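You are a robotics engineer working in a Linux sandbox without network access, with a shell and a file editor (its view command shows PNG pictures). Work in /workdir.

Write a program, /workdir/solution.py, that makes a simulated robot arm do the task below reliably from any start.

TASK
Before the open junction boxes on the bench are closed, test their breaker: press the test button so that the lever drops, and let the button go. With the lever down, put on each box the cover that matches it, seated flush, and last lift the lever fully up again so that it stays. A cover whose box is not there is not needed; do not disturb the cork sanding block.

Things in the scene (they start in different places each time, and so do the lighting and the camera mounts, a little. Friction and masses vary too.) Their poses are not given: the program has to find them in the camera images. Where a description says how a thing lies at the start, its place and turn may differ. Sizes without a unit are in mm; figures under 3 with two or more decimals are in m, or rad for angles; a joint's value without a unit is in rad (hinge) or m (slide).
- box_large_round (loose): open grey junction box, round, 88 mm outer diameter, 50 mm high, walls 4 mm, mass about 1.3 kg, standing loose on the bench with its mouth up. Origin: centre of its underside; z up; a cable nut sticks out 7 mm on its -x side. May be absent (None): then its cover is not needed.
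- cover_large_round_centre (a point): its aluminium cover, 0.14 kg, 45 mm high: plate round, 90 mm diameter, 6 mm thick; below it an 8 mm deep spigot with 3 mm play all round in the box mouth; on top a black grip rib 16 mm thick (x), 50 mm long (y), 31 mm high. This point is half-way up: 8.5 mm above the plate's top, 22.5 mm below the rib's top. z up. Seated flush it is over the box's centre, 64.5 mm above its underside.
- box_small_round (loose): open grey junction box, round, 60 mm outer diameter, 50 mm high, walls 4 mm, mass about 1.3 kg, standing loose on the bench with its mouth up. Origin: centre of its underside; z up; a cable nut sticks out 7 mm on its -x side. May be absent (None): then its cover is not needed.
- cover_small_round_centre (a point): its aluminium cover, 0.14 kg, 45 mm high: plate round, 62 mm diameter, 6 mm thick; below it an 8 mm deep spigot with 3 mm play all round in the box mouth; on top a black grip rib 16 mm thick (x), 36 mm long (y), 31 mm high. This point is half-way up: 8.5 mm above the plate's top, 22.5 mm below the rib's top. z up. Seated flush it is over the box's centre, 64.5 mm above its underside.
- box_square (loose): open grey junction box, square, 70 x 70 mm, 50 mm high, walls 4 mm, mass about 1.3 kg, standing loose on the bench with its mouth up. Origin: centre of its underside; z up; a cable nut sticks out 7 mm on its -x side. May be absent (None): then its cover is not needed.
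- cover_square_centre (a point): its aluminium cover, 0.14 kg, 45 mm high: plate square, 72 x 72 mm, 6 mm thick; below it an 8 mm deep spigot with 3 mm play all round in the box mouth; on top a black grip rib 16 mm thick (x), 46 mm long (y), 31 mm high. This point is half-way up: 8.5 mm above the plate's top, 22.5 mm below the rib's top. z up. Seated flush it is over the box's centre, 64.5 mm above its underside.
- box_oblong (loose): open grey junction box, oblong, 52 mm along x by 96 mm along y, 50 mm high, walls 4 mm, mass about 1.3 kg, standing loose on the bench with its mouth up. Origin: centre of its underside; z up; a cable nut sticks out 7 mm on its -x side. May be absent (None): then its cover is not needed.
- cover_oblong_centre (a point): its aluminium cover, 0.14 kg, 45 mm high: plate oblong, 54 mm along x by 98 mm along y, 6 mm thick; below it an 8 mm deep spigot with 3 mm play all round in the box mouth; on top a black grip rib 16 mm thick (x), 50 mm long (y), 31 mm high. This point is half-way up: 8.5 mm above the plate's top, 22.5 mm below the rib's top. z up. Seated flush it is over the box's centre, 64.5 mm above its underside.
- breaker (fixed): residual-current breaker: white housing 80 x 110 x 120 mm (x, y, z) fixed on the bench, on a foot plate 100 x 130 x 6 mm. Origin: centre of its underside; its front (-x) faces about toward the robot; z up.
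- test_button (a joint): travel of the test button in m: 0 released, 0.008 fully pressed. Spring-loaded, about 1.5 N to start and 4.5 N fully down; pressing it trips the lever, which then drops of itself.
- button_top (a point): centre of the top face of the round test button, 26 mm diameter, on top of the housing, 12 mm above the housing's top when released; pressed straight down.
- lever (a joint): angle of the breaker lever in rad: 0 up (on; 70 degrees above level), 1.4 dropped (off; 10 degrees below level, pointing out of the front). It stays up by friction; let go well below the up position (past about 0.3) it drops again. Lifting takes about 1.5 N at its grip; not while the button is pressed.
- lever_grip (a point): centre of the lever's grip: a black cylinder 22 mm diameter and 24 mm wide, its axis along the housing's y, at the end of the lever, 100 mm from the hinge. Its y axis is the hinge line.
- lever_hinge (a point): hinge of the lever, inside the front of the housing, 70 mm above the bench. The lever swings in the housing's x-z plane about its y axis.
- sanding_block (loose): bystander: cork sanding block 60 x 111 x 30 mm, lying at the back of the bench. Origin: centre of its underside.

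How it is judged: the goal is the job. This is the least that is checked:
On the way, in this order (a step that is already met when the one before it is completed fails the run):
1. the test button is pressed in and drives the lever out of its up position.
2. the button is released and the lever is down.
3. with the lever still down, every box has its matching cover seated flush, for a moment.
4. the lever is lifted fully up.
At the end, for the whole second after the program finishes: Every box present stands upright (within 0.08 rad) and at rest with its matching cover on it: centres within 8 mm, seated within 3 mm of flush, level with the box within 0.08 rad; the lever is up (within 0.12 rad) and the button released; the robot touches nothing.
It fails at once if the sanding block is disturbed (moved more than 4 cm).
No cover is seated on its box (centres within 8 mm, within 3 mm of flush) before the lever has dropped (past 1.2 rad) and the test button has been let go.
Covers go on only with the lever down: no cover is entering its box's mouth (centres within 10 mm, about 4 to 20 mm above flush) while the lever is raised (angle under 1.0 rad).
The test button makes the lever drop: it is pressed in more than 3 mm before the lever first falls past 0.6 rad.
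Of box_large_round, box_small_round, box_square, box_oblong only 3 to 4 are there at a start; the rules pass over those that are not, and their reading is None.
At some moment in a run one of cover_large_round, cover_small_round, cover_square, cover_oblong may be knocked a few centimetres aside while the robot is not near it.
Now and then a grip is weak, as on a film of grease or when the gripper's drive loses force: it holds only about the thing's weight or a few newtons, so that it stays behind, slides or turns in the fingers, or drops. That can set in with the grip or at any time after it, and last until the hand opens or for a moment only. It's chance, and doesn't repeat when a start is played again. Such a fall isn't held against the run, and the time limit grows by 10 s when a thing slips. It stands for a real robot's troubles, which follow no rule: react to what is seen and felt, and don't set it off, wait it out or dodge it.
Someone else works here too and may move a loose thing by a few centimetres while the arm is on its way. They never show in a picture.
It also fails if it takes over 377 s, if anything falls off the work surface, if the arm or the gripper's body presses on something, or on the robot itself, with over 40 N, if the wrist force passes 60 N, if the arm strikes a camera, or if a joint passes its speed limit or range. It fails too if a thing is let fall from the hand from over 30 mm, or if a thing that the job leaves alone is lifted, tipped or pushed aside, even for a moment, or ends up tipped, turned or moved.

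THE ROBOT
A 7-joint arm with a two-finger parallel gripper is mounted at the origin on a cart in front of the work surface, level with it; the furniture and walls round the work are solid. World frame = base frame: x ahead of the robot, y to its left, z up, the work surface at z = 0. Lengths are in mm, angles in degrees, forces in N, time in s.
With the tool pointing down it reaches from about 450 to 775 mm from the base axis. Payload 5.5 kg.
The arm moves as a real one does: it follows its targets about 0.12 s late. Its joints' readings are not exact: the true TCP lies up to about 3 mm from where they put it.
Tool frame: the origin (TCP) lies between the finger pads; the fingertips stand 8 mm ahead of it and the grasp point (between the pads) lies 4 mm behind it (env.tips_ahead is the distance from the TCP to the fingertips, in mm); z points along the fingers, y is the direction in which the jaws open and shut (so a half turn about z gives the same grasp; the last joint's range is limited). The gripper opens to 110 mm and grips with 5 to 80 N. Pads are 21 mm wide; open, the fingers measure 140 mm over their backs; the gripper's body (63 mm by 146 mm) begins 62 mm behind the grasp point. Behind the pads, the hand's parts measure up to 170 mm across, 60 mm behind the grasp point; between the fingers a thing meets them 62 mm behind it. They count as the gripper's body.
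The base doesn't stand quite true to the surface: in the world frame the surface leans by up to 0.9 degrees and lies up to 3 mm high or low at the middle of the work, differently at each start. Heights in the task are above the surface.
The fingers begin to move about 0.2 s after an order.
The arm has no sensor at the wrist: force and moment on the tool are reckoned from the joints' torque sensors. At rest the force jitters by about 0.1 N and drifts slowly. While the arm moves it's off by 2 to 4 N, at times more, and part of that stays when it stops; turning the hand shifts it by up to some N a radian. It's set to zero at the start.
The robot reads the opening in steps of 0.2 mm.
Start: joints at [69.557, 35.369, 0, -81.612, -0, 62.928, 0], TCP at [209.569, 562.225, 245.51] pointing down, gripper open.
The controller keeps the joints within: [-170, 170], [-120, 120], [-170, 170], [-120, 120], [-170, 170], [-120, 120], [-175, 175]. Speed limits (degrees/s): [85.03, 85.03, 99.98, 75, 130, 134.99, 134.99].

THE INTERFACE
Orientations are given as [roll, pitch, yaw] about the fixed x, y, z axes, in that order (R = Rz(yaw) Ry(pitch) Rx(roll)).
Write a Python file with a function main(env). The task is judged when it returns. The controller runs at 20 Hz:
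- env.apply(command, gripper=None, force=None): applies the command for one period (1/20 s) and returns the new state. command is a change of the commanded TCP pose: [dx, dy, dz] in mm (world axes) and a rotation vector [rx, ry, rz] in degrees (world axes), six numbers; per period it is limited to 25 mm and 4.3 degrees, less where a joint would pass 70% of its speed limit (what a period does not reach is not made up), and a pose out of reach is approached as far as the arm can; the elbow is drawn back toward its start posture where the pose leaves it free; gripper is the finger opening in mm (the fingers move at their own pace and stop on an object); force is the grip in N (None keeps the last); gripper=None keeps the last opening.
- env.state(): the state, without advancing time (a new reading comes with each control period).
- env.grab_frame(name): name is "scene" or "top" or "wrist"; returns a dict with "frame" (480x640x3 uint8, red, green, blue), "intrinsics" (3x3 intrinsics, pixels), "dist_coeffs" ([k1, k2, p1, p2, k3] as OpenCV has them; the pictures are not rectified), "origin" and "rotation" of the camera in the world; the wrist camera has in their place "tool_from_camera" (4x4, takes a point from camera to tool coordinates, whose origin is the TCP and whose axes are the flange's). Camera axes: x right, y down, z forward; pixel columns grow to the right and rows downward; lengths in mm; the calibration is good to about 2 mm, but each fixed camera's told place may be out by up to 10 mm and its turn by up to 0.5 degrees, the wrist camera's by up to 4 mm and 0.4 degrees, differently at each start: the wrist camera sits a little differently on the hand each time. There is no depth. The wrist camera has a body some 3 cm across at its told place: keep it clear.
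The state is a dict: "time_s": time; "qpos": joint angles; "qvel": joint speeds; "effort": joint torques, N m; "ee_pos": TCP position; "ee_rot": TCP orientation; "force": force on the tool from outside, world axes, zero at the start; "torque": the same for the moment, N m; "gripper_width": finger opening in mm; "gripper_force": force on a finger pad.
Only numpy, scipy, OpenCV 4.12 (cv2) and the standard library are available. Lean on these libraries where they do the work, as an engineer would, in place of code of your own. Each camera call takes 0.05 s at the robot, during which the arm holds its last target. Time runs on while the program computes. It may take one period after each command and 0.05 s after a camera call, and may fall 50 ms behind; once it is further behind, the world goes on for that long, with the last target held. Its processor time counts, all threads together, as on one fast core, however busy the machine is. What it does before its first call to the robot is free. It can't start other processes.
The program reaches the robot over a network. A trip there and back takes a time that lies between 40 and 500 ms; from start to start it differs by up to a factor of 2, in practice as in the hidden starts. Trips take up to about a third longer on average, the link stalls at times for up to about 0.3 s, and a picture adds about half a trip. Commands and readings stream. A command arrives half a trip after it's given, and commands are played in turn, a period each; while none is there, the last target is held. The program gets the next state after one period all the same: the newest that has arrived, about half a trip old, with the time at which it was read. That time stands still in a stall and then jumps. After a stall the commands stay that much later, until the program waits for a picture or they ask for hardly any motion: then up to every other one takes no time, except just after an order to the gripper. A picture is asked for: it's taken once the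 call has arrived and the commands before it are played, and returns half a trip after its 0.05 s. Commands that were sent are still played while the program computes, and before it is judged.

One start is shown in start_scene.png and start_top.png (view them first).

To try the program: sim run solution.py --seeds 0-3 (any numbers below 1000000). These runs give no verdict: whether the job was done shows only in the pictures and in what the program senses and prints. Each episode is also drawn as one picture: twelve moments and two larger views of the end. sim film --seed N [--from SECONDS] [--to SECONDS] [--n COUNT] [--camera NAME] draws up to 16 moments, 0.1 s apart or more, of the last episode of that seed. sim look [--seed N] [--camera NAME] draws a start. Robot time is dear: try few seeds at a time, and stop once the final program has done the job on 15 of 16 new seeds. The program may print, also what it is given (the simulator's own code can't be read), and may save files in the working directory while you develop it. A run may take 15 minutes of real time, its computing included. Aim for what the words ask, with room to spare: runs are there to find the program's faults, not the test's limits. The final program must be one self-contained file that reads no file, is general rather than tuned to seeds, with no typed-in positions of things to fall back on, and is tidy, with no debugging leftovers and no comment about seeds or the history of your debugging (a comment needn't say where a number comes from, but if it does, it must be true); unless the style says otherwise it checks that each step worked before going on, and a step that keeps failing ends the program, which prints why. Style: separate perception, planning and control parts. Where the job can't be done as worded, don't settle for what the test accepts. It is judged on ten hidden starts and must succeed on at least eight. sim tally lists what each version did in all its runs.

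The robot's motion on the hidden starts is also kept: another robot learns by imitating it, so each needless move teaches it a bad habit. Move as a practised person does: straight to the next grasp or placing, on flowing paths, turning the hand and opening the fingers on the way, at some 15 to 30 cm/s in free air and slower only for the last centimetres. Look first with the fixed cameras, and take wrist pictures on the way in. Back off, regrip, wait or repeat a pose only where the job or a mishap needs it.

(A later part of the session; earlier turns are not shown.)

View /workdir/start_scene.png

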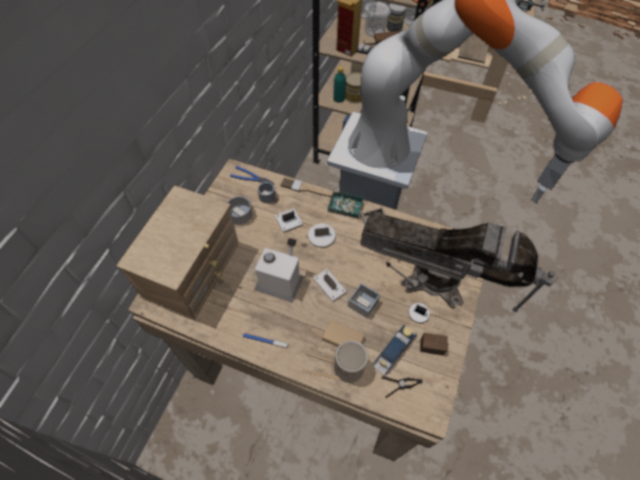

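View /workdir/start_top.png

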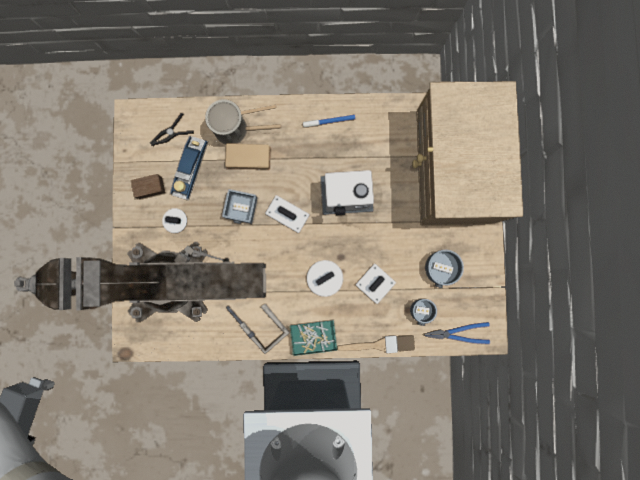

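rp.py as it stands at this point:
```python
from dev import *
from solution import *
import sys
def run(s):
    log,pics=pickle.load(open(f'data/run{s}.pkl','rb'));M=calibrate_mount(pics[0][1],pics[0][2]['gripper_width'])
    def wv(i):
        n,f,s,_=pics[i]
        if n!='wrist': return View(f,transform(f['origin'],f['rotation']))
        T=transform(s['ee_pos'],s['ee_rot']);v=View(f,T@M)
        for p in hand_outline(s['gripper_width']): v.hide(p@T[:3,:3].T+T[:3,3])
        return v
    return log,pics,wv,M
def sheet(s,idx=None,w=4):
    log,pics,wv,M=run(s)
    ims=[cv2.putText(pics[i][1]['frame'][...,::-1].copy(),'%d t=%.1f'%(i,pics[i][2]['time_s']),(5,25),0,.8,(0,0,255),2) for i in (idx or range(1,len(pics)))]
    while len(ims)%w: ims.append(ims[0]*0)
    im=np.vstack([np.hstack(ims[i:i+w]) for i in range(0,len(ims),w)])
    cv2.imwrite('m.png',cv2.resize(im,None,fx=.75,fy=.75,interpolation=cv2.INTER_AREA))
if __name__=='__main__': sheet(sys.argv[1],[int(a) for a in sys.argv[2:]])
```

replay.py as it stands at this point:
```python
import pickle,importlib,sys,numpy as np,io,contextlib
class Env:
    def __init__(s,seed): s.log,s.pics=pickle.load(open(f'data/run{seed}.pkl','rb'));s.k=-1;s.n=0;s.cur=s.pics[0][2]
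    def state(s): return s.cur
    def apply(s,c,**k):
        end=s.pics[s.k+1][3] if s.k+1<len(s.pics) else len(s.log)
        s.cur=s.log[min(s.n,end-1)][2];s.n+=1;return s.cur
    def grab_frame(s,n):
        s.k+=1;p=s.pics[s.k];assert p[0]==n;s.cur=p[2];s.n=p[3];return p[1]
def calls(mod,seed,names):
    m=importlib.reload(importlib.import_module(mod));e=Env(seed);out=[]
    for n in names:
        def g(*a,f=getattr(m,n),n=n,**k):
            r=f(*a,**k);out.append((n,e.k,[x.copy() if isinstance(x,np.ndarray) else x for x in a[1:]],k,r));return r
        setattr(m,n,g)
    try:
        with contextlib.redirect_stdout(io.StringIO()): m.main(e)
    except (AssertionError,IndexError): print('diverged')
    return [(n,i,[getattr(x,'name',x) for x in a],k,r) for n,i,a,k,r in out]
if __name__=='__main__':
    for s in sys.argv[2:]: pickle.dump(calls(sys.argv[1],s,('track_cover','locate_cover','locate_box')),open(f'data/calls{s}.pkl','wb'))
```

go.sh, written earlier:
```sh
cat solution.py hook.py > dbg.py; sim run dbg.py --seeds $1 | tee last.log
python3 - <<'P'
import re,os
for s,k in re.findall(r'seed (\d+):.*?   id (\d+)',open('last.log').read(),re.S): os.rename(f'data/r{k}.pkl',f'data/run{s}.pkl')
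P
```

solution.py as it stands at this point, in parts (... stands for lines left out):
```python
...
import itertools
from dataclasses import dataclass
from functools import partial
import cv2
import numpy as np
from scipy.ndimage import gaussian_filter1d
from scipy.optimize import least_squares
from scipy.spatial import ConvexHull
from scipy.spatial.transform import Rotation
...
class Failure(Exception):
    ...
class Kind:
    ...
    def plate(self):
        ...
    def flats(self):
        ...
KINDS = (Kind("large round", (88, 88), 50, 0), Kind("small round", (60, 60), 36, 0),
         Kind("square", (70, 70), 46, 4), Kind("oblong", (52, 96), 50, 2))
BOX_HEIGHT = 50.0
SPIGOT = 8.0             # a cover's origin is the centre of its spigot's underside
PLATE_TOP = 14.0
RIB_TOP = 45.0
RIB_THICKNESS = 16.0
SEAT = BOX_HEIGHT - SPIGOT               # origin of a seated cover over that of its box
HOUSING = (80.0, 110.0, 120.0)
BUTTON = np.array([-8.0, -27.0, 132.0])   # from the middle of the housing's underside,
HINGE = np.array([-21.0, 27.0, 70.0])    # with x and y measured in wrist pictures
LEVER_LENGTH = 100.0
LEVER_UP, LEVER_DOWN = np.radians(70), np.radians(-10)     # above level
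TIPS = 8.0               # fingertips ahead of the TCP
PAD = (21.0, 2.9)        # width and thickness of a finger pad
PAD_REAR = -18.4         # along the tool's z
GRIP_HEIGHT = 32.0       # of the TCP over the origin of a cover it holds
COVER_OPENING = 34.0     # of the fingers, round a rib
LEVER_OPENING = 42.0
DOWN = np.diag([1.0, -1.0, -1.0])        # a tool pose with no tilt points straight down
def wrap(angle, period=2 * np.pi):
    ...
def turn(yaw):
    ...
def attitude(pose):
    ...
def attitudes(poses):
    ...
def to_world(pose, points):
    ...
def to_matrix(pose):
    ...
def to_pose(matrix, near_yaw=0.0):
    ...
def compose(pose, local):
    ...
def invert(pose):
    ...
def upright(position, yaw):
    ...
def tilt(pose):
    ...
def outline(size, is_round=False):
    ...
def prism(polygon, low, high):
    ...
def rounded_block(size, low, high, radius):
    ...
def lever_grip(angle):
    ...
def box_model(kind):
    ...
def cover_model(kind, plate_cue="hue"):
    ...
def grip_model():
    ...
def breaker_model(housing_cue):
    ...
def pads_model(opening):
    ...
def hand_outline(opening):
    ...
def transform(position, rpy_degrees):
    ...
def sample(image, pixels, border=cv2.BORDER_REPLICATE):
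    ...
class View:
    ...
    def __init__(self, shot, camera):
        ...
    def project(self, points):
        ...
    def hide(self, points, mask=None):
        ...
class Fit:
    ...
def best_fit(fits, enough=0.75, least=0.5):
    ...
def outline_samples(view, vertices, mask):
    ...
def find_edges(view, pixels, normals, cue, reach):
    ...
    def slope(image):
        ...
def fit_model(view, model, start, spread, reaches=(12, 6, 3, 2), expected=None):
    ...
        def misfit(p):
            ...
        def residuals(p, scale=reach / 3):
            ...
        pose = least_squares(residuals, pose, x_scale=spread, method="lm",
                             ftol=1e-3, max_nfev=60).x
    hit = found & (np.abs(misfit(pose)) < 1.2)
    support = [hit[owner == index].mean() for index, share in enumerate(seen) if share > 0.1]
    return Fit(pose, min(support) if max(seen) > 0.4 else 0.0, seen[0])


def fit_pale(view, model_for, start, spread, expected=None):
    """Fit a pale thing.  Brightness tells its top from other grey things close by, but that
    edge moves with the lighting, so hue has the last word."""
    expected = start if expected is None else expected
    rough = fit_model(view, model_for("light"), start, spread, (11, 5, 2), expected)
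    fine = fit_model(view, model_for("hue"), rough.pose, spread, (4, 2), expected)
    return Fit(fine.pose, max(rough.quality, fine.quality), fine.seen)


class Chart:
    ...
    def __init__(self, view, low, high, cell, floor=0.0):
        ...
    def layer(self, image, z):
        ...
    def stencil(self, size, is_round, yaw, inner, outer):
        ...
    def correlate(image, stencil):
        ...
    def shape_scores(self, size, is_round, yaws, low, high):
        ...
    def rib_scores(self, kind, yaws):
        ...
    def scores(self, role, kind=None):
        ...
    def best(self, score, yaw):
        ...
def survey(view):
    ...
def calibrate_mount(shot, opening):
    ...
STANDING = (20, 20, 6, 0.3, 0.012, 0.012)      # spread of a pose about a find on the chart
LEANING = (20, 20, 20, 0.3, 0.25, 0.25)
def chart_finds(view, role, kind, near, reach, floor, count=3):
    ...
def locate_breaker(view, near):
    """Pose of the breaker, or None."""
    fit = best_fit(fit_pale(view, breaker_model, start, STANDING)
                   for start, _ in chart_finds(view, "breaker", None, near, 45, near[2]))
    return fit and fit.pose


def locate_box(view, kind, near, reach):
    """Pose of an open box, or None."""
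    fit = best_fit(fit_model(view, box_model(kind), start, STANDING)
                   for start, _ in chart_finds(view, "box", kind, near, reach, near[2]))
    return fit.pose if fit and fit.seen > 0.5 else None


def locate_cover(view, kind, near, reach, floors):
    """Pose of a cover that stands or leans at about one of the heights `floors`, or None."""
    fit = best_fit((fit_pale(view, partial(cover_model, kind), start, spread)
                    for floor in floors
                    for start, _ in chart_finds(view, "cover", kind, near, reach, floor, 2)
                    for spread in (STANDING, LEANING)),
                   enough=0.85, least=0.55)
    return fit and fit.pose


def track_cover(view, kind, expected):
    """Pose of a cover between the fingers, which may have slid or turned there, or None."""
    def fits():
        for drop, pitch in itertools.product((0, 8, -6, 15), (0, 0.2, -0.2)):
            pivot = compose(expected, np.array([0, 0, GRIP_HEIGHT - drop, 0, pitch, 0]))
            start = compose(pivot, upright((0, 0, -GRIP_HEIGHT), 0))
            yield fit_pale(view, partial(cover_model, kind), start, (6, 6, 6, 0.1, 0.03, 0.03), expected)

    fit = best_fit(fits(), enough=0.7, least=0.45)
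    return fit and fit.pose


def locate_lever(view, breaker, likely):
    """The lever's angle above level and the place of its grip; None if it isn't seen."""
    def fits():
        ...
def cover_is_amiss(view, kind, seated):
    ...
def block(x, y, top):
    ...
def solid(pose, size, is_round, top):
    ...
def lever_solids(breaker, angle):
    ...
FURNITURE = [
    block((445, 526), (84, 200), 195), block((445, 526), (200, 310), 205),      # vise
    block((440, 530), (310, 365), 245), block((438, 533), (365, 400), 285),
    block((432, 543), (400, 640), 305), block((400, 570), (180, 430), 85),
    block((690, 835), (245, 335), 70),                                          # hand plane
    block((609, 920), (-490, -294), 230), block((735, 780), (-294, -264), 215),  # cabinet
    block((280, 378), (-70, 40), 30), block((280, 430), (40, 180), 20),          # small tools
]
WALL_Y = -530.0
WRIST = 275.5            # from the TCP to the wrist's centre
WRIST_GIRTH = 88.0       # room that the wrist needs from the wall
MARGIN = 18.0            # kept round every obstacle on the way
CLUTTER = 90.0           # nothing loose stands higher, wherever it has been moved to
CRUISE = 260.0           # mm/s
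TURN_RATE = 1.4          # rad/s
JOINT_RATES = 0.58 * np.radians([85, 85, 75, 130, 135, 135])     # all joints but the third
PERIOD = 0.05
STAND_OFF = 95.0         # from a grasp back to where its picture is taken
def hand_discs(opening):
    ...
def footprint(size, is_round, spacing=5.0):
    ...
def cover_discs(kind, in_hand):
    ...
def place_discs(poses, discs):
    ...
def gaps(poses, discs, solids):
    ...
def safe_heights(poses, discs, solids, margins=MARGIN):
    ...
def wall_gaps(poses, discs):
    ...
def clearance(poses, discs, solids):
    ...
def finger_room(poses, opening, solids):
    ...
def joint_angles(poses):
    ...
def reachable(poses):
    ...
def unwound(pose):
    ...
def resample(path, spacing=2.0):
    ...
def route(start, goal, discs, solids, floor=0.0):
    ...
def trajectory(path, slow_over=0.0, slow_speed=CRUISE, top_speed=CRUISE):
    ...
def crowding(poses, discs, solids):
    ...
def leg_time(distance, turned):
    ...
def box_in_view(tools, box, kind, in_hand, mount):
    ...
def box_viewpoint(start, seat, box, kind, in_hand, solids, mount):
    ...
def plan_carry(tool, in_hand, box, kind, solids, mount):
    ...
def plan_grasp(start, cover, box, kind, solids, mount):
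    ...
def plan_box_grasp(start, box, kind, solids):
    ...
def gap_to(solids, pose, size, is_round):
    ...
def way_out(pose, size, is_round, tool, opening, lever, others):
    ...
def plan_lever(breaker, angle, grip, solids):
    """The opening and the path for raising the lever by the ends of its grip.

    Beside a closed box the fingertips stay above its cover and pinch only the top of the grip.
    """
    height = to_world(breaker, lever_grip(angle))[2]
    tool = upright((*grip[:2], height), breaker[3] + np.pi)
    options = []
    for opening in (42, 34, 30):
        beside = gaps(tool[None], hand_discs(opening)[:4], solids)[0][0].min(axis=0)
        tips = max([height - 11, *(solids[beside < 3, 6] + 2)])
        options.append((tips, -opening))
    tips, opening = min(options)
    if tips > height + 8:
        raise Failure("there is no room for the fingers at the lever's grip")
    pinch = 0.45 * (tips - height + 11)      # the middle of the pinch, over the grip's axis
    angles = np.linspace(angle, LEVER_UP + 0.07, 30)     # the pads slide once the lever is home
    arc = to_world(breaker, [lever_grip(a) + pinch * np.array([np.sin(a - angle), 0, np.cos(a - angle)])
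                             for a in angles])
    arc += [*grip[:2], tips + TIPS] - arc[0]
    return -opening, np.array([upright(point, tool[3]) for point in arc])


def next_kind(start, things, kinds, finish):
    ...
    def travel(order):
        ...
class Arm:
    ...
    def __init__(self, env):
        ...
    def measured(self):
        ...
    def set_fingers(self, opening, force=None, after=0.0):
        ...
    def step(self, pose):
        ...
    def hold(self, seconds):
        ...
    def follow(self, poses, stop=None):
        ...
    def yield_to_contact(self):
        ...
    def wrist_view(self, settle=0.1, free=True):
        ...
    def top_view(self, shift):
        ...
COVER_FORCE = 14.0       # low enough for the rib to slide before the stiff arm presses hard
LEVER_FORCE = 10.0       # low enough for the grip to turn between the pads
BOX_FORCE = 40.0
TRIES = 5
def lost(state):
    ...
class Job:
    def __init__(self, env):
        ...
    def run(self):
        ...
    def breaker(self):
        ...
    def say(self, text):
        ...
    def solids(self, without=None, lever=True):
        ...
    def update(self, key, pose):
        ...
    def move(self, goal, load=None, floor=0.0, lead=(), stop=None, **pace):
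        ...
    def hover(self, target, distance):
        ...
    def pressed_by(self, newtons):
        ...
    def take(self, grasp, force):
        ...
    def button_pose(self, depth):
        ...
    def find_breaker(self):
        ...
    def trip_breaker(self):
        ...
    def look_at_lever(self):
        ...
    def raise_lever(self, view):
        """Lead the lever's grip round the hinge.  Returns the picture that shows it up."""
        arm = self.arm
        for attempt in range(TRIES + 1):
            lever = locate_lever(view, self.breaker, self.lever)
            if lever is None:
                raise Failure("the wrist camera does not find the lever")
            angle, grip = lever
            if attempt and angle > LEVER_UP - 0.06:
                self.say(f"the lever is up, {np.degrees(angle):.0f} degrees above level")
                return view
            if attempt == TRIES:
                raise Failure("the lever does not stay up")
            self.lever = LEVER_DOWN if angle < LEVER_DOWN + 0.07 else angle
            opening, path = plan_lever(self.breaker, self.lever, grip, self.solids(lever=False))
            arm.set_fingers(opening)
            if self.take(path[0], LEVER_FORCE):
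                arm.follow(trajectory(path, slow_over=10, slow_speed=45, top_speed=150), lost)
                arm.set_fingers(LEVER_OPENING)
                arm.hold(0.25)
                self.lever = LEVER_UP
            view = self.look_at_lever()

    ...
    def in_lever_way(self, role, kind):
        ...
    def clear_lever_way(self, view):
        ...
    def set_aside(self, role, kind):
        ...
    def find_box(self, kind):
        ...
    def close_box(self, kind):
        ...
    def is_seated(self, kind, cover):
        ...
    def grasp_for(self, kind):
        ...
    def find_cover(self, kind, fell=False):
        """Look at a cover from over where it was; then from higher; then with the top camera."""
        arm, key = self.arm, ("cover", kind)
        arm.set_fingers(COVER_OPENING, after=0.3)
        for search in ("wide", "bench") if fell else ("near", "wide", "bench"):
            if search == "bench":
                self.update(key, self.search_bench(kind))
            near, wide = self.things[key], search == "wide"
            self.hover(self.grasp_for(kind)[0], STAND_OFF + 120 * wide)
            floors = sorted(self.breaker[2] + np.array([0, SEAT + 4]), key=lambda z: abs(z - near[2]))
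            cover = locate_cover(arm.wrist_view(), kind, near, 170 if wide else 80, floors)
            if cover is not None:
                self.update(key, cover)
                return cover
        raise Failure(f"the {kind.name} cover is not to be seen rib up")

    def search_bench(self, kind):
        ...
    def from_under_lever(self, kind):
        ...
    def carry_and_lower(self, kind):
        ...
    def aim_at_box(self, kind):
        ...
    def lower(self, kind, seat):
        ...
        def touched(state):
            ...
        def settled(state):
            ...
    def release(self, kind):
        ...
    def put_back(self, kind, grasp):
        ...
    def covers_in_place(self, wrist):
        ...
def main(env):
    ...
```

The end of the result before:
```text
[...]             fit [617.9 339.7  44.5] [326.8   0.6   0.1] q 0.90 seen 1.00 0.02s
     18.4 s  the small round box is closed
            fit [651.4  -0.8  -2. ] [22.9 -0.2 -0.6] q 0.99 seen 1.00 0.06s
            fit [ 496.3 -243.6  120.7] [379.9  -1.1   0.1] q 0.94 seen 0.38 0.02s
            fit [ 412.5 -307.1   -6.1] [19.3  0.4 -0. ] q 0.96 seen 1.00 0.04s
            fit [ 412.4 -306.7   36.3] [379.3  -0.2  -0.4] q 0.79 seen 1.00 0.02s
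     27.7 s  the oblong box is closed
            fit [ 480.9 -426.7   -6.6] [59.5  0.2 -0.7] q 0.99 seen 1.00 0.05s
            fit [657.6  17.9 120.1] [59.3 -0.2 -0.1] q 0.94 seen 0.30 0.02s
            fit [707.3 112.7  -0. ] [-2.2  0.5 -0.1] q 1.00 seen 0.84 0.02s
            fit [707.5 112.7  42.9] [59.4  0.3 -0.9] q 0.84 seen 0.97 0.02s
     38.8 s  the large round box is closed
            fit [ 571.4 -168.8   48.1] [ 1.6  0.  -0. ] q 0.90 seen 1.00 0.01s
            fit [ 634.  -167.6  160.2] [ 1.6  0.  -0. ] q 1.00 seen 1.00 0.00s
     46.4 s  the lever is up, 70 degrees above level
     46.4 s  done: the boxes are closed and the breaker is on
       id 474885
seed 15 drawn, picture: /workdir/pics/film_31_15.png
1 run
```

```bash
cd /workdir; python3 - <<'E'
from rp import *
for s in (4,5,9,11,12,13,14,15):
    log,pics,wv,M=run(s);b=locate_breaker(wv(2),survey(wv(1))['breaker',None])
    a=locate_lever(wv(2),b,LEVER_UP);v=wv(len(pics)-2);e=locate_lever(v,b,LEVER_UP);b2=locate_breaker(v,b);e2=locate_lever(v,b2,LEVER_UP)
    n=pics[-2][3];j=max(i for i in range(n) if log[i][2]['gripper_width']<25)
    F=np.array([l[2]['force'] for l in log[j-40:j]])
    print(s,np.degrees([a[0],e[0],e2[0]]),b2[:3]-b[:3],'F',F[:6].mean(0),F[15],F[22],F[28],F[-3])
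E
```

```text
4 [67.67 67.86 68.18] [-0.28  0.73  0.35] F [ 1.96  5.36 -0.97] [-5.82  3.29 -0.67] [-3.35  3.03  0.19] [ 0.65  2.26 -5.17] [-16.37   7.68  -5.76]
5 [68.19 69.09 69.55] [-0.13 -0.15  0.13] F [ 2.67 -3.3  -0.34] [-6.79 -3.28 -0.24] [-8.76 -1.39  9.33] [-1.22  1.7   8.49] [-1.25  2.6  10.41]
9 [69.48 68.88 68.94] [-0.21 -0.87  0.52] F [-2.8  -3.31 -1.69] [-8.13 -3.44 -2.97] [-6.26 -2.13 -2.27] [-2.32 -1.1  -7.34] [-19.49  -0.36  -7.07]
11 [69.28 68.01 68.35] [-0.29 -0.19  0.41] F [-1.75 -0.04  0.97] [-8.71  0.17  0.21] [-4.92 -0.37  0.85] [-2.49 -0.91 -2.78] [-18.53   1.93  -4.42]
12 [68.28 67.28 68.03] [ 0.34 -0.05 -0.86] F [-0.91  0.23  1.73] [-11.2   -2.26  -0.36] [-7.61 -1.27  1.67] [-2.82  1.98 -2.18] [-21.23   5.66  -5.9 ]
13 [68.38 67.98 67.96] [-0.29 -1.1   0.16] F [4.08 2.78 0.54] [-1.14  2.58 -0.72] [0.11 4.7  1.38] [ 4.25  4.8  -5.93] [-16.09   5.9   -6.06]
14 [68.46 69.35 69.57] [ 0.23 -0.52 -0.12] F [-0.46 -1.69 -1.83] [-9.76 -3.73  1.  ] [-11.21  -2.25   8.45] [-4.48  0.36  5.13] [-13.07   1.64   7.59]
15 [68.45 69.59 69.65] [-1.32 -0.41 -0.57] F [ 1.6  -1.62  0.69] [-2.08 -4.9  -2.72] [-2.52 -6.62 -1.26] [ 0.09 -7.39 -3.4 ] [-14.32  -8.27  -3.12]
```

```bash
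cd /workdir; python3 - <<'E'
s=open('solution.py').read()
def rep(a,b):
    global s
    assert a in s,a
    s=s.replace(a,b)
rep("angle > LEVER_UP - 0.06","angle > LEVER_UP - 0.075")
rep("LEVER_UP + 0.07, 30)","LEVER_UP + 0.06, 30)")
a=s.index("def locate_cover");b=s.index("def track_cover")
s=s[:a]+'''def locate_cover(view, kind, near, reach, floors):
    """Pose of a cover that stands or leans at about one of the heights `floors`, or None."""
    model_for = partial(cover_model, kind)

    def fits():
        finds = []
        for floor in floors:
            for start, score in chart_finds(view, "cover", kind, near, reach, floor, 2):
                finds.append((score, start))
                yield fit_pale(view, model_for, start, STANDING)
                yield fit_pale(view, model_for, start, LEANING)
        for _, start in sorted(finds, key=lambda find: -find[0])[:2]:
            for lean in itertools.product((-0.35, 0, 0.35), repeat=2):
                yield fit_pale(view, model_for, np.r_[start[:4], lean], LEANING)

    fit = best_fit(fits(), enough=0.8, least=0.6)
    return fit and fit.pose


'''+s[b:]
rep('''            floors = sorted(self.breaker[2] + np.array([0, SEAT + 4]), key=lambda z: abs(z - near[2]))
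''','''            floors = self.breaker[2] + np.array([0, SEAT + 4] + [HOUSING[2]] * wide)
            floors = sorted(floors, key=lambda z: abs(z - near[2]))
''')
open('solution.py','w').write(s)
E
bash go.sh 16-21 | grep -v " fit \[.*q \(0.[89]\|1.0\)"
```

```text
seed 16: ran (63.03 s, 2.8 s of it while the program computed)
  peaks (forces smoothed over 0.04 s; joint_speed as a share of its limit): {'wrist_N': 30.53, 'joint_speed': 0.58}; upsets: ['cover_large_round was moved 20 mm at 33.7 s']
  printed:
            fit [633.8 -82.9   6.6] [ 1.   0.  -0.7] q 0.78 seen 1.00 0.07s
            fit [517.7 -43.5  -0.1] [-45.   0.  -0.] q 0.71 seen 1.00 0.58s
      8.7 s  the small round cover is in the lever's way: setting it aside
     18.2 s  the button has tripped the lever
     27.1 s  the square box is closed
            fit [ 346.3 -271.3  120.7] [340.1  -0.6  -0.4] q 0.76 seen 0.36 0.02s
            fit [ 415.7 -298.1   46.9] [337.4  -0.5  -0.2] q 0.79 seen 1.00 0.02s
     36.9 s  the oblong box is closed
     39.0 s  the large round cover is 19 mm from where it was expected
            fit [ 558.6 -241.4   46.7] [368.6  -0.6  -0.3] q 0.71 seen 1.00 0.02s
     45.5 s  the large round box is closed
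     53.7 s  the small round box is closed
     61.0 s  the lever is up, 70 degrees above level
     61.0 s  done: the boxes are closed and the breaker is on
       id 470866
seed 17: ran (54.19 s, 2.1 s of it while the program computed)
  peaks (forces smoothed over 0.04 s; joint_speed as a share of its limit): {'wrist_N': 11.89, 'joint_speed': 0.53}; upsets: ['cover_square knocked at 40.2 s']
  printed:
      8.5 s  the button has tripped the lever
            fit [637.8 309.9  48.1] [362.1   1.   -0.3] q 0.71 seen 1.00 0.02s
     17.4 s  the square box is closed
     27.4 s  the oblong box is closed
            fit [ 476.1 -410.5   39.3] [-42.    0.9   0.1] q 0.76 seen 0.96 0.02s
     36.1 s  the large round box is closed
     44.3 s  the small round box is closed
     52.1 s  the lever is up, 69 degrees above level
     52.1 s  done: the boxes are closed and the breaker is on
       id 486653
seed 18: ran (48.66 s, 2.4 s of it while the program computed)
  peaks (forces smoothed over 0.04 s; joint_speed as a share of its limit): {'wrist_N': 17.49, 'joint_speed': 0.58}; upsets: ['cover_small_round knocked at 7.8 s', 'cover_large_round was moved 35 mm at 10.2 s']
  printed:
      8.8 s  the button has tripped the lever
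     11.3 s  the large round cover is 33 mm from where it was expected
     17.9 s  the large round box is closed
     20.8 s  the small round cover is 43 mm from where it was expected
            fit [ 488.5 -325.8  120.2] [322.8  -0.4  -0. ] q 0.65 seen 0.35 0.32s
            fit [ 508.4 -465.3   43. ] [322.9   1.   -0.7] q 0.68 seen 1.00 0.30s
     29.5 s  the small round box is closed
            fit [ 572.3 -187.4   43.8] [372.4   0.   -0.9] q 0.74 seen 1.00 0.02s
     38.2 s  the square box is closed
     46.6 s  the lever is up, 68 degrees above level
     46.6 s  done: the boxes are closed and the breaker is on
       id 450611
seed 19: ran (53.32 s, 2.27 s of it while the program computed)
  peaks (forces smoothed over 0.04 s; joint_speed as a share of its limit): {'wrist_N': 18.1, 'joint_speed': 0.55}; upsets: ['cover_oblong knocked at 12.3 s']
  printed:
            fit [ 672.9 -189.3    0.5] [ 3.5  0.4 -0.7] q 0.75 seen 0.77 0.14s
      8.2 s  the button has tripped the lever
            fit [656.8 165.3  44.7] [85.8 -1.  -0.7] q 0.73 seen 1.00 0.02s
     18.6 s  the square box is closed
            fit [639.3 295.7  46.4] [78.7 -0.9 -0.9] q 0.75 seen 0.89 0.02s
     27.7 s  the large round box is closed
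     30.2 s  the oblong cover is 37 mm from where it was expected
            fit [ 484.5 -249.5  120.4] [369.9   1.   -0.2] q 0.75 seen 0.27 0.03s
            fit [ 395.7 -277.9   38.4] [367.6   0.4  -0.6] q 0.77 seen 0.91 0.02s
     36.7 s  the oblong box is closed
            fit [ 498.4 -245.4   40.1] [329.1   1.7  -0.2] q 0.76 seen 1.00 0.22s
     44.2 s  the small round box is closed
     51.5 s  the lever is up, 69 degrees above level
     51.5 s  done: the boxes are closed and the breaker is on
       id 467694
seed 20: ran (12.27 s, 1.25 s of it while the program computed)
  peaks (forces smoothed over 0.04 s; joint_speed as a share of its limit): {'wrist_N': 4.81, 'joint_speed': 0.55}; upsets: ['cover_large_round was moved 26 mm at 4.9 s']
  printed:
            fit [ 691.1 -176.6    7.1] [-17.9  -0.3   0.4] q 0.77 seen 1.00 0.08s
            fit [ 606.2 -122.   134.2] [-18.3   0.4  -0. ] q 0.77 seen 1.00 0.07s
            fit NONE 0.11s
            fit NONE 0.12s
    Stopped: the lever does not drop when the button is pressed.
       id 490206
seed 21: ran (41.77 s, 1.87 s of it while the program computed)
  peaks (forces smoothed over 0.04 s; joint_speed as a share of its limit): {'wrist_N': 19.24, 'joint_speed': 0.53}
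  printed:
      7.9 s  the button has tripped the lever
     16.8 s  the oblong box is closed
     25.1 s  the square box is closed
            fit [ 494.6 -167.8  120.7] [303.2  -0.8   0.3] q 0.79 seen 0.33 0.02s
     33.2 s  the small round box is closed
     40.0 s  the lever is up, 68 degrees above level
     40.0 s  done: the boxes are closed and the breaker is on
       id 515012
seed 16 drawn, picture: /workdir/pics/film_37_16.png
seed 17 drawn, picture: /workdir/pics/film_37_17.png
seed 18 drawn, picture: /workdir/pics/film_37_18.png
seed 19 drawn, picture: /workdir/pics/film_37_19.png
seed 20 drawn, picture: /workdir/pics/film_37_20.png
seed 21 drawn, picture: /workdir/pics/film_37_21.png
6 run
```

```bash
cd /workdir; python3 - <<'E'
from rp import *
ims=[]
for s,idx in((20,(1,2,3)),(20,(4,5,5)),(16,(2,3,4))):
    log,pics,wv,M=run(s);ims.append(np.hstack([pics[i][1]['frame'][...,::-1] for i in idx]))
cv2.imwrite('m.png',np.vstack(ims))
log,pics,wv,M=run(20);print([p[2]['time_s'] for p in pics])
for c,k,r in log[-60::2]: print(round(r['time_s'],2),r['ee_pos'],r['force'],r['gripper_force'])
E
grep -A8 "^seed 16: ran" last.log; sim film --seed 20 --from 7.2 --to 12.2 --n 16 --camera wrist
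```

View /workdir/m.png

```text
[0.2333, 0.5167, 5.9833, 8.2, 9.475, 10.75]
6.33 [ 669.27 -209.08  214.98] [-1.71  0.64 -0.45] 0.0
6.38 [ 669.29 -209.12  214.92] [-1.57  0.57 -0.35] 0.0
6.38 [ 669.29 -209.12  214.92] [-1.57  0.57 -0.35] 0.0
6.62 [ 669.73 -208.39  210.78] [-1.17 -0.96  0.27] 0.0
6.72 [ 669.79 -208.38  210.39] [-1.31 -1.12  1.38] 0.0
6.83 [ 670.52 -207.64  206.29] [-1.02  0.42  2.76] 0.0
6.92 [ 671.9  -205.79  195.09] [-1.52 -0.66  2.14] 0.0
7.01 [ 673.33 -203.67  182.81] [-1.37  0.2   1.75] 0.0
7.11 [ 674.82 -201.35  168.66] [-1.42  0.31  0.45] 0.0
7.21 [ 675.72 -199.97  158.34] [-1.65  0.42  0.82] 0.0
7.33 [ 676.12 -199.44  151.21] [-1.46 -0.3  -0.43] 0.0
7.42 [ 676.24 -199.33  147.4 ] [-0.6  -0.22  0.9 ] 0.0
7.5 [ 676.26 -199.32  145.19] [-2.2   0.99  1.1 ] 0.0
7.62 [ 676.32 -199.37  142.9 ] [-2.07  0.59  5.32] 2.568448483943939
8.3 [ 676.29 -199.41  141.39] [-2.28  0.54  3.32] 1.174839735031128
8.42 [ 676.29 -199.41  141.39] [-2.25  0.51  3.14] 1.1746805906295776
8.53 [ 676.29 -199.41  141.39] [-2.18  0.43  2.95] 1.1750366538763046
8.62 [ 676.31 -199.35  141.37] [-1.92  0.9   3.17] 1.1766118928790092
8.68 [ 676.31 -199.35  141.31] [-2.01  0.89  3.3 ] 1.1882797256112099
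8.83 [ 676.31 -199.36  140.84] [-1.81  1.09  3.52] 1.2699442729353905
8.93 [ 676.32 -199.34  140.5 ] [-2.33  0.31  3.5 ] 1.3308721035718918
9.03 [ 676.32 -199.36  140.28] [-2.19 -0.18  3.51] 1.3676591590046883
9.66 [ 676.31 -199.42  140.22] [-2.31 -0.49  3.53] 1.379915066063404
9.76 [ 676.3  -199.43  140.22] [-2.32 -0.52  3.66] 1.3799037784337997
9.86 [ 676.3  -199.42  140.21] [-2.13 -0.68  3.83] 1.380227766931057
9.96 [ 676.32 -199.36  140.18] [-2.11  0.2   3.85] 1.3837768882513046
10.03 [ 676.33 -199.36  140.09] [-1.95  0.17  3.85] 1.4014090597629547
10.14 [ 676.33 -199.37  139.74] [-2.13  0.12  3.96] 1.4631659165024757
10.23 [ 676.33 -199.37  139.38] [-1.53  0.25  3.66] 1.5264713019132614
10.34 [ 676.33 -199.37  139.12] [-1.78  0.31  3.83] 1.5696106106042862
seed 16: ran (63.03 s, 2.8 s of it while the program computed)
  peaks (forces smoothed over 0.04 s; joint_speed as a share of its limit): {'wrist_N': 30.53, 'joint_speed': 0.58}; upsets: ['cover_large_round was moved 20 mm at 33.7 s']
  printed:
            fit [633.8 -82.9   6.6] [ 1.   0.  -0.7] q 0.78 seen 1.00 0.07s
            fit [517.7 -43.5  -0.1] [-45.   0.  -0.] q 0.71 seen 1.00 0.58s
            fit [517.6 -44.9   3.3] [-44.8  -0.3  -0.1] q 1.00 seen 1.00 0.05s
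      8.7 s  the small round cover is in the lever's way: setting it aside
            fit [503.8   7.5   3.4] [-44.9  -0.3  -0.1] q 1.00 seen 1.00 0.04s
            fit [514.8 -58.2 104.1] [ 0.6 -0.  -0. ] q 0.86 seen 0.97 0.05s
picture: /workdir/pics/part_4_20.png
```

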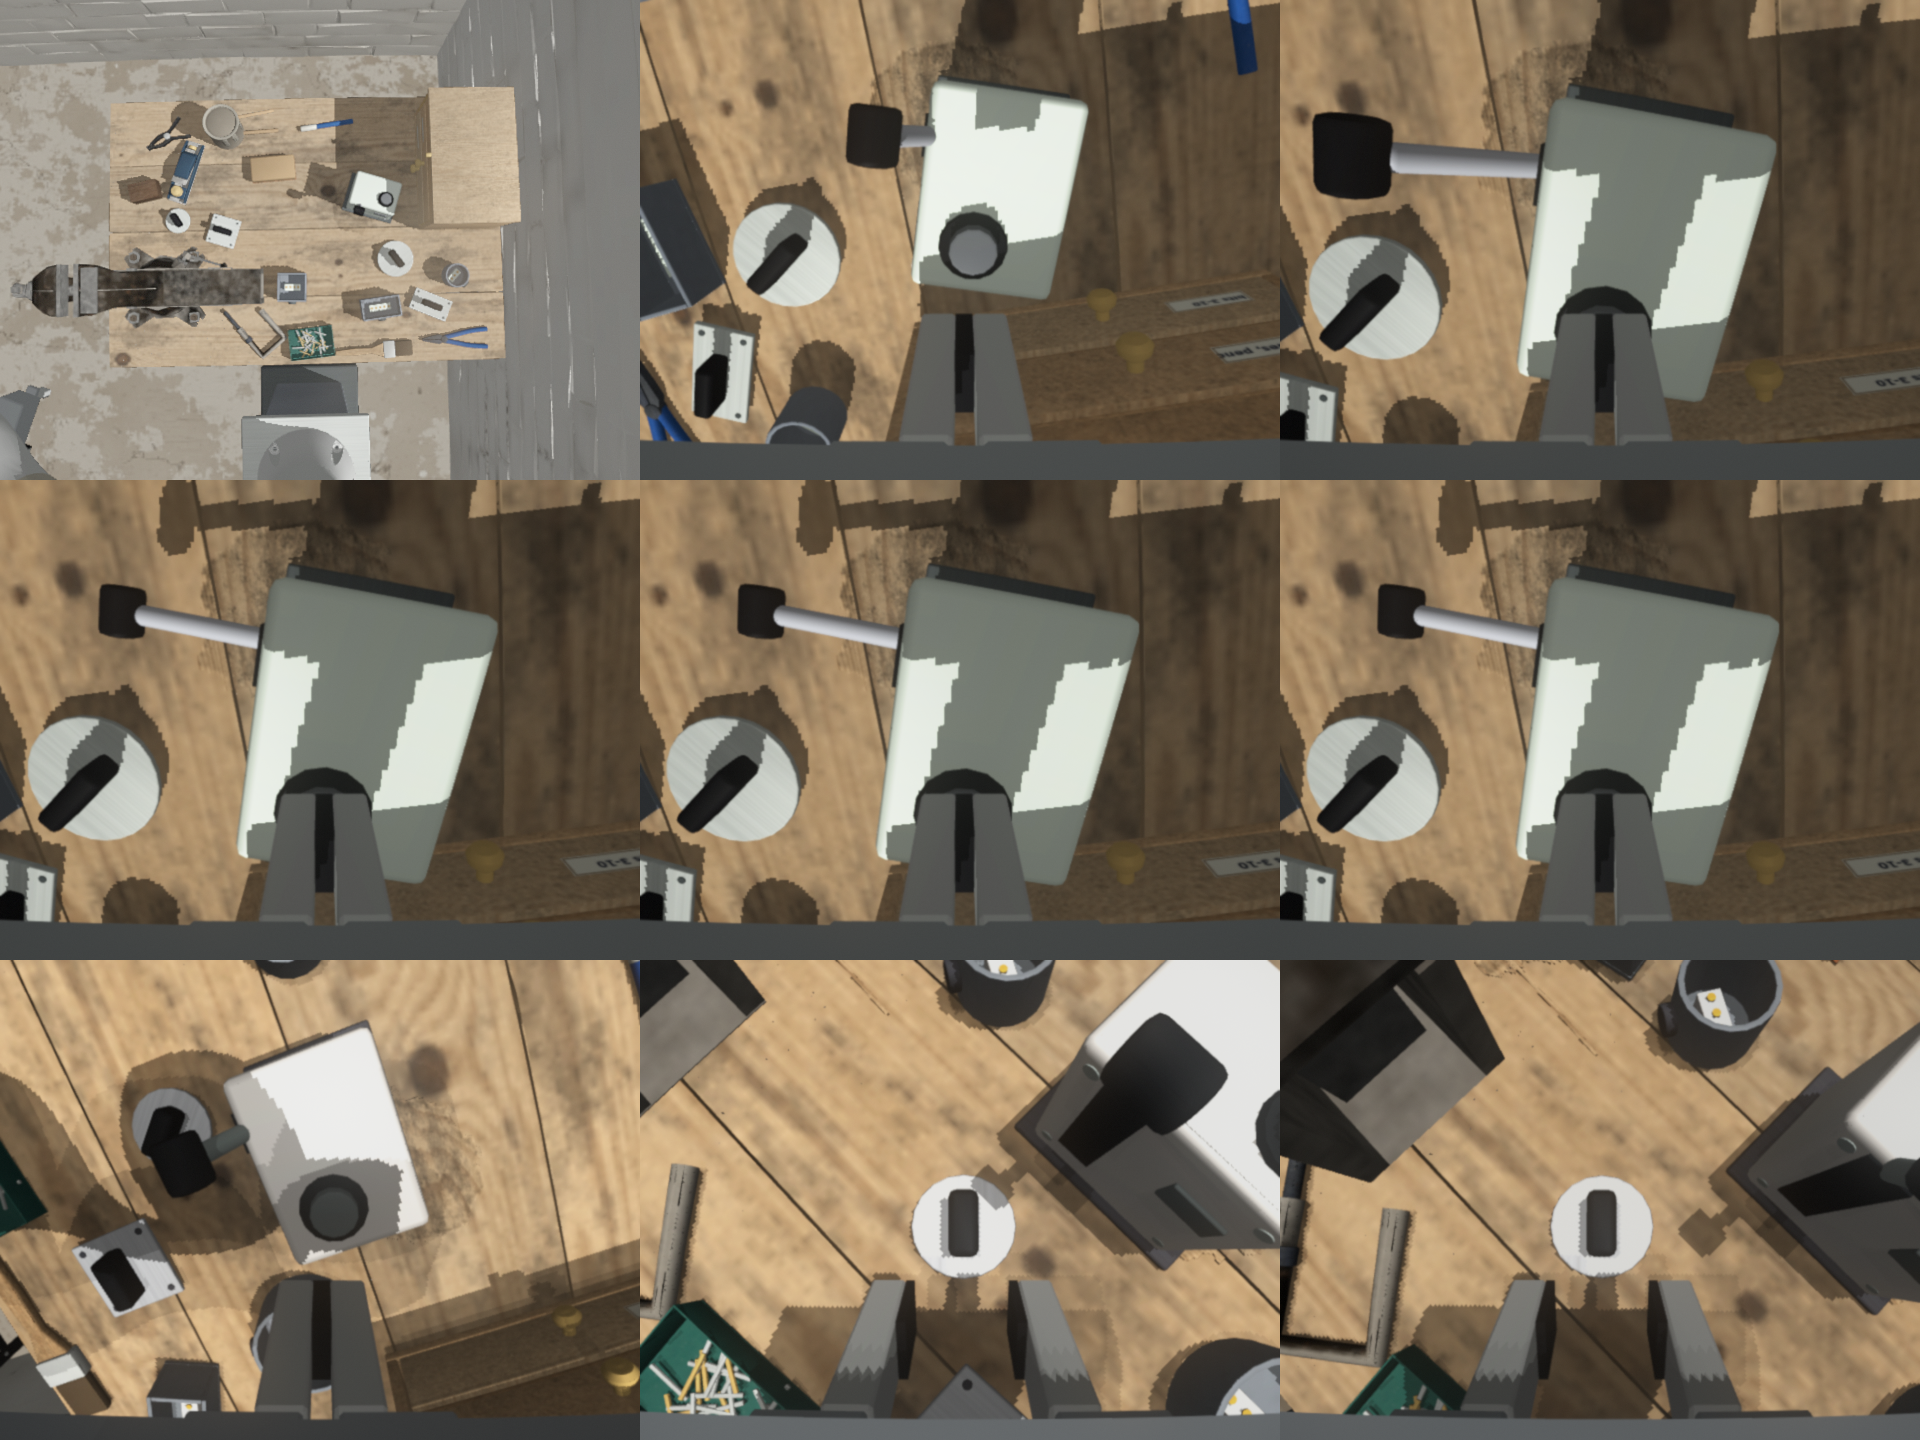

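```bash
cd /workdir; python3 replay.py solution 11 12 13 15 16 17 18 19 21; cat > t11.py <<'E'
from rp import *
import solution as S
D=[]
for s in (4,5,9,11,12,13,14,15,16,17,18,19,20,21):
    log,pics,wv,M=run(s);near=survey(wv(1))['breaker',None]
    if s==20: z=4.3
    else:
        P=np.array([r for n,i,a,k,r in pickle.load(open(f'data/calls{s}.pkl','rb')) if n!='track_cover' and i>2 and r is not None and r[2]<20])
        z=np.linalg.lstsq(np.c_[P[:,:2],P[:,0]*0+1],P[:,2],rcond=None)[0]@[*near[:2],1]+.4
    j=[i for i,l in enumerate(log) if l[2]['gripper_force']>0.2 and l[2]['gripper_width']<2 and l[2]['time_s']>5][0]
    D.append((s,wv(2),near,z,log[j-1][2]['ee_pos'][2]-140,log[j][2]['ee_pos'][2]-140))
def ev(f):
    e=np.array([f(v,n)[2]-z for s,v,n,z,a,b in D]);print(e.round(1),'mean %.2f sd %.2f'%(e.mean(),e.std()))
if __name__=='__main__':
    print([(s,round(float(a-z),1),round(float(b-z),1)) for s,v,n,z,a,b in D])
    ev(locate_breaker)
    st=lambda v,n:next(chart_finds(v,'breaker',None,n,45,0))[0]
    rough=lambda v,n:fit_model(v,breaker_model('light'),st(v,n),STANDING,(11,5,2)).pose
    ev(rough)
    grip=[(grip_model()[0][0]+lever_grip(LEVER_UP),'dark')]
    ev(lambda v,n:fit_model(v,grip+breaker_model('light'),rough(v,n),STANDING,(4,2)).pose)
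    ev(lambda v,n:fit_model(v,grip+breaker_model('hue'),rough(v,n),STANDING,(3,2)).pose)
    ev(lambda v,n:fit_model(v,breaker_model('hue'),rough(v,n),STANDING,(2,2)).pose)
    import copy
    def masked(v,n,g=[]):
        p=rough(v,n);m=breaker_model('hue');w=copy.copy(v);w.clear=v.clear.copy()
        foot=np.ones_like(v.clear);v.hide(to_world(p,m[2][0]),foot);house=np.ones_like(foot);v.hide(to_world(p,m[1][0]),house)
        band=cv2.morphologyEx(house,cv2.MORPH_GRADIENT,np.ones((13,13)))*(1-foot);w.clear*=1-band
        return fit_model(w,g+m,p,STANDING,(4,2)).pose
    ev(masked);ev(lambda v,n:masked(v,n,grip))
E
python3 t11.py
```

```text
[(4, 3.3, 1.6), (5, 2.9, 1.1), (9, 1.6, 0.1), (11, 1.5, -0.7), (12, 4.1, 0.8), (13, 8.7, -0.3), (14, 3.6, 1.7), (15, 2.1, 0.4), (16, 1.4, -0.1), (17, 2.8, 0.3), (18, 1.8, 0.2), (19, 3.1, 1.3), (20, 0.9, -0.3), (21, 2.0, -0.1)]
[ 1.4  0.8  0.1 -0.2  1.5  0.2  1.4  0.7  2.4  0.1  1.   1.   2.8  0.4] mean 0.97 sd 0.84
[-1.9 -1.4 -3.  -2.7 -1.5 -0.4 -0.  -2.  -2.9 -3.2  0.1 -1.  -1.8 -2.7] mean -1.73 sd 1.07
[-1.9 -0.6 -1.6 -2.6 -1.2 -0.4  0.4 -1.8 -1.7 -2.6  0.1  0.8 -1.1 -1.2] mean -1.09 sd 1.00
[ 1.3  0.8  0.1 -0.3  0.2  0.1  1.3  0.3  2.  -0.1  0.6  1.6 -0.5  0.6] mean 0.56 sd 0.73
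[ 1.4  0.7  0.1 -0.2  0.6  0.1  1.4  0.7 -0.   0.   1.   1.   0.8  0.4] mean 0.57 sd 0.50
[ 1.7  0.6  0.   0.1  0.4  0.   1.3  0.9 -0.2  0.2  1.1  0.5  0.8  0.5] mean 0.56 sd 0.53
[ 1.4  0.4 -0.3 -0.8  0.4  0.3  1.2  0.1  0.1 -0.2  0.2  0.4  0.5 -0. ] mean 0.27 sd 0.55
```

```bash
cd /workdir; python3 - <<'E'
s=open('solution.py').read()
def rep(a,b):
    global s
    assert a in s,a
    s=s.replace(a,b)
rep("def fit_pale(view, model_for, start, spread, expected=None):","def fit_pale(view, model_for, start, spread, expected=None, reach=4):")
rep("spread, (4, 2), expected)","spread, (reach, 2), expected)")
rep('''    """Pose of the breaker, or None."""
    fit = best_fit(fit_pale(view, breaker_model, start, STANDING)''','''    """Pose of the breaker, or None.  The foot's edge may run just outside the housing's."""
    fit = best_fit(fit_pale(view, breaker_model, start, STANDING, reach=2)''')
open('solution.py','w').write(s)
E
cat > t12.py <<'E'
from rp import *
for s in (20,16,4,5,9,11,12,13,14,15,17,18,19,21):
    log,pics,wv,M=run(s);b=locate_breaker(wv(2),survey(wv(1))['breaker',None]);o=[]
    for i,p in enumerate(pics):
        if i>2 and p[0]=='wrist' and p[2]['gripper_width']<2:
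            for sp,re in (((3,3,1.5,.01,.01,.01),(9,4,2)),((4,4,2,.01,.01,.01),(14,7,3,2))):
                st=upright(to_world(b,lever_grip(LEVER_DOWN)),b[3]);f=fit_model(wv(i),grip_model(),st,sp,re);o.append(f'{(f.pose-st)[:3]} {f.quality:.2f}')
    print(s,np.degrees(b[3:]),*o)
E
python3 t12.py
```

```text
20 [-18.06  -0.6   -0.07] [0. 0. 0.] 0.00 [0. 0. 0.] 0.00 [ 1.47 -1.3  -2.88] 0.85 [ 0.83 -1.25 -4.11] 0.90 [ 1.56 -1.26 -2.77] 0.82 [ 0.92 -1.21 -3.99] 0.90
16 [ 0.35 -0.85  0.07] [0. 0. 0.] 0.00 [0. 0. 0.] 0.00 [-0.03  0.23 -1.73] 0.89 [-0.45  0.14 -2.33] 0.91
4 [-16.98  -0.53   0.23] [-0.35  0.31 -0.82] 0.89 [-0.52  0.33 -1.09] 0.89
5 [ 0.13  0.58 -0.02] [-0.52 -0.36 -1.59] 0.91 [-0.88 -0.41 -2.12] 0.91
9 [-3.27 -0.39  0.04] [-0.5  -0.19 -0.62] 0.88 [-0.63 -0.21 -0.81] 0.88
11 [-7.61 -0.52 -0.46] [-0.15  0.22 -1.53] 0.91 [-0.51  0.21 -2.04] 0.91
12 [-4.91 -0.55 -0.73] [-0.58 -0.22 -1.47] 0.89 [-0.91 -0.24 -1.95] 0.89
13 [-2.75  0.12 -0.09] [-0.64 -0.07 -0.65] 0.89 [-0.8  -0.09 -0.88] 0.89
14 [-5.76 -0.47 -0.71] [-0.57 -0.5  -1.28] 0.88 [-0.84 -0.53 -1.69] 0.88
15 [ 1.6  -0.02 -0.68] [ 0.01  0.27 -1.38] 0.85 [-0.27  0.2  -1.91] 0.85
17 [-13.33   0.48  -0.37] [-0.36 -0.07 -0.97] 0.89 [-0.56 -0.06 -1.26] 0.88
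18 [-10.93  -0.    -1.04] [-0.53 -0.21 -1.26] 0.88 [-0.69 -0.18 -1.53] 0.88
19 [ 3.46  0.39 -0.7 ] [-0.24 -0.77 -1.54] 0.89 [-0.57 -0.88 -2.19] 0.90
21 [ 5.99 -0.43  0.33] [-1.06 -0.35 -1.4 ] 0.91 [-1.4  -0.43 -1.9 ] 0.91
```

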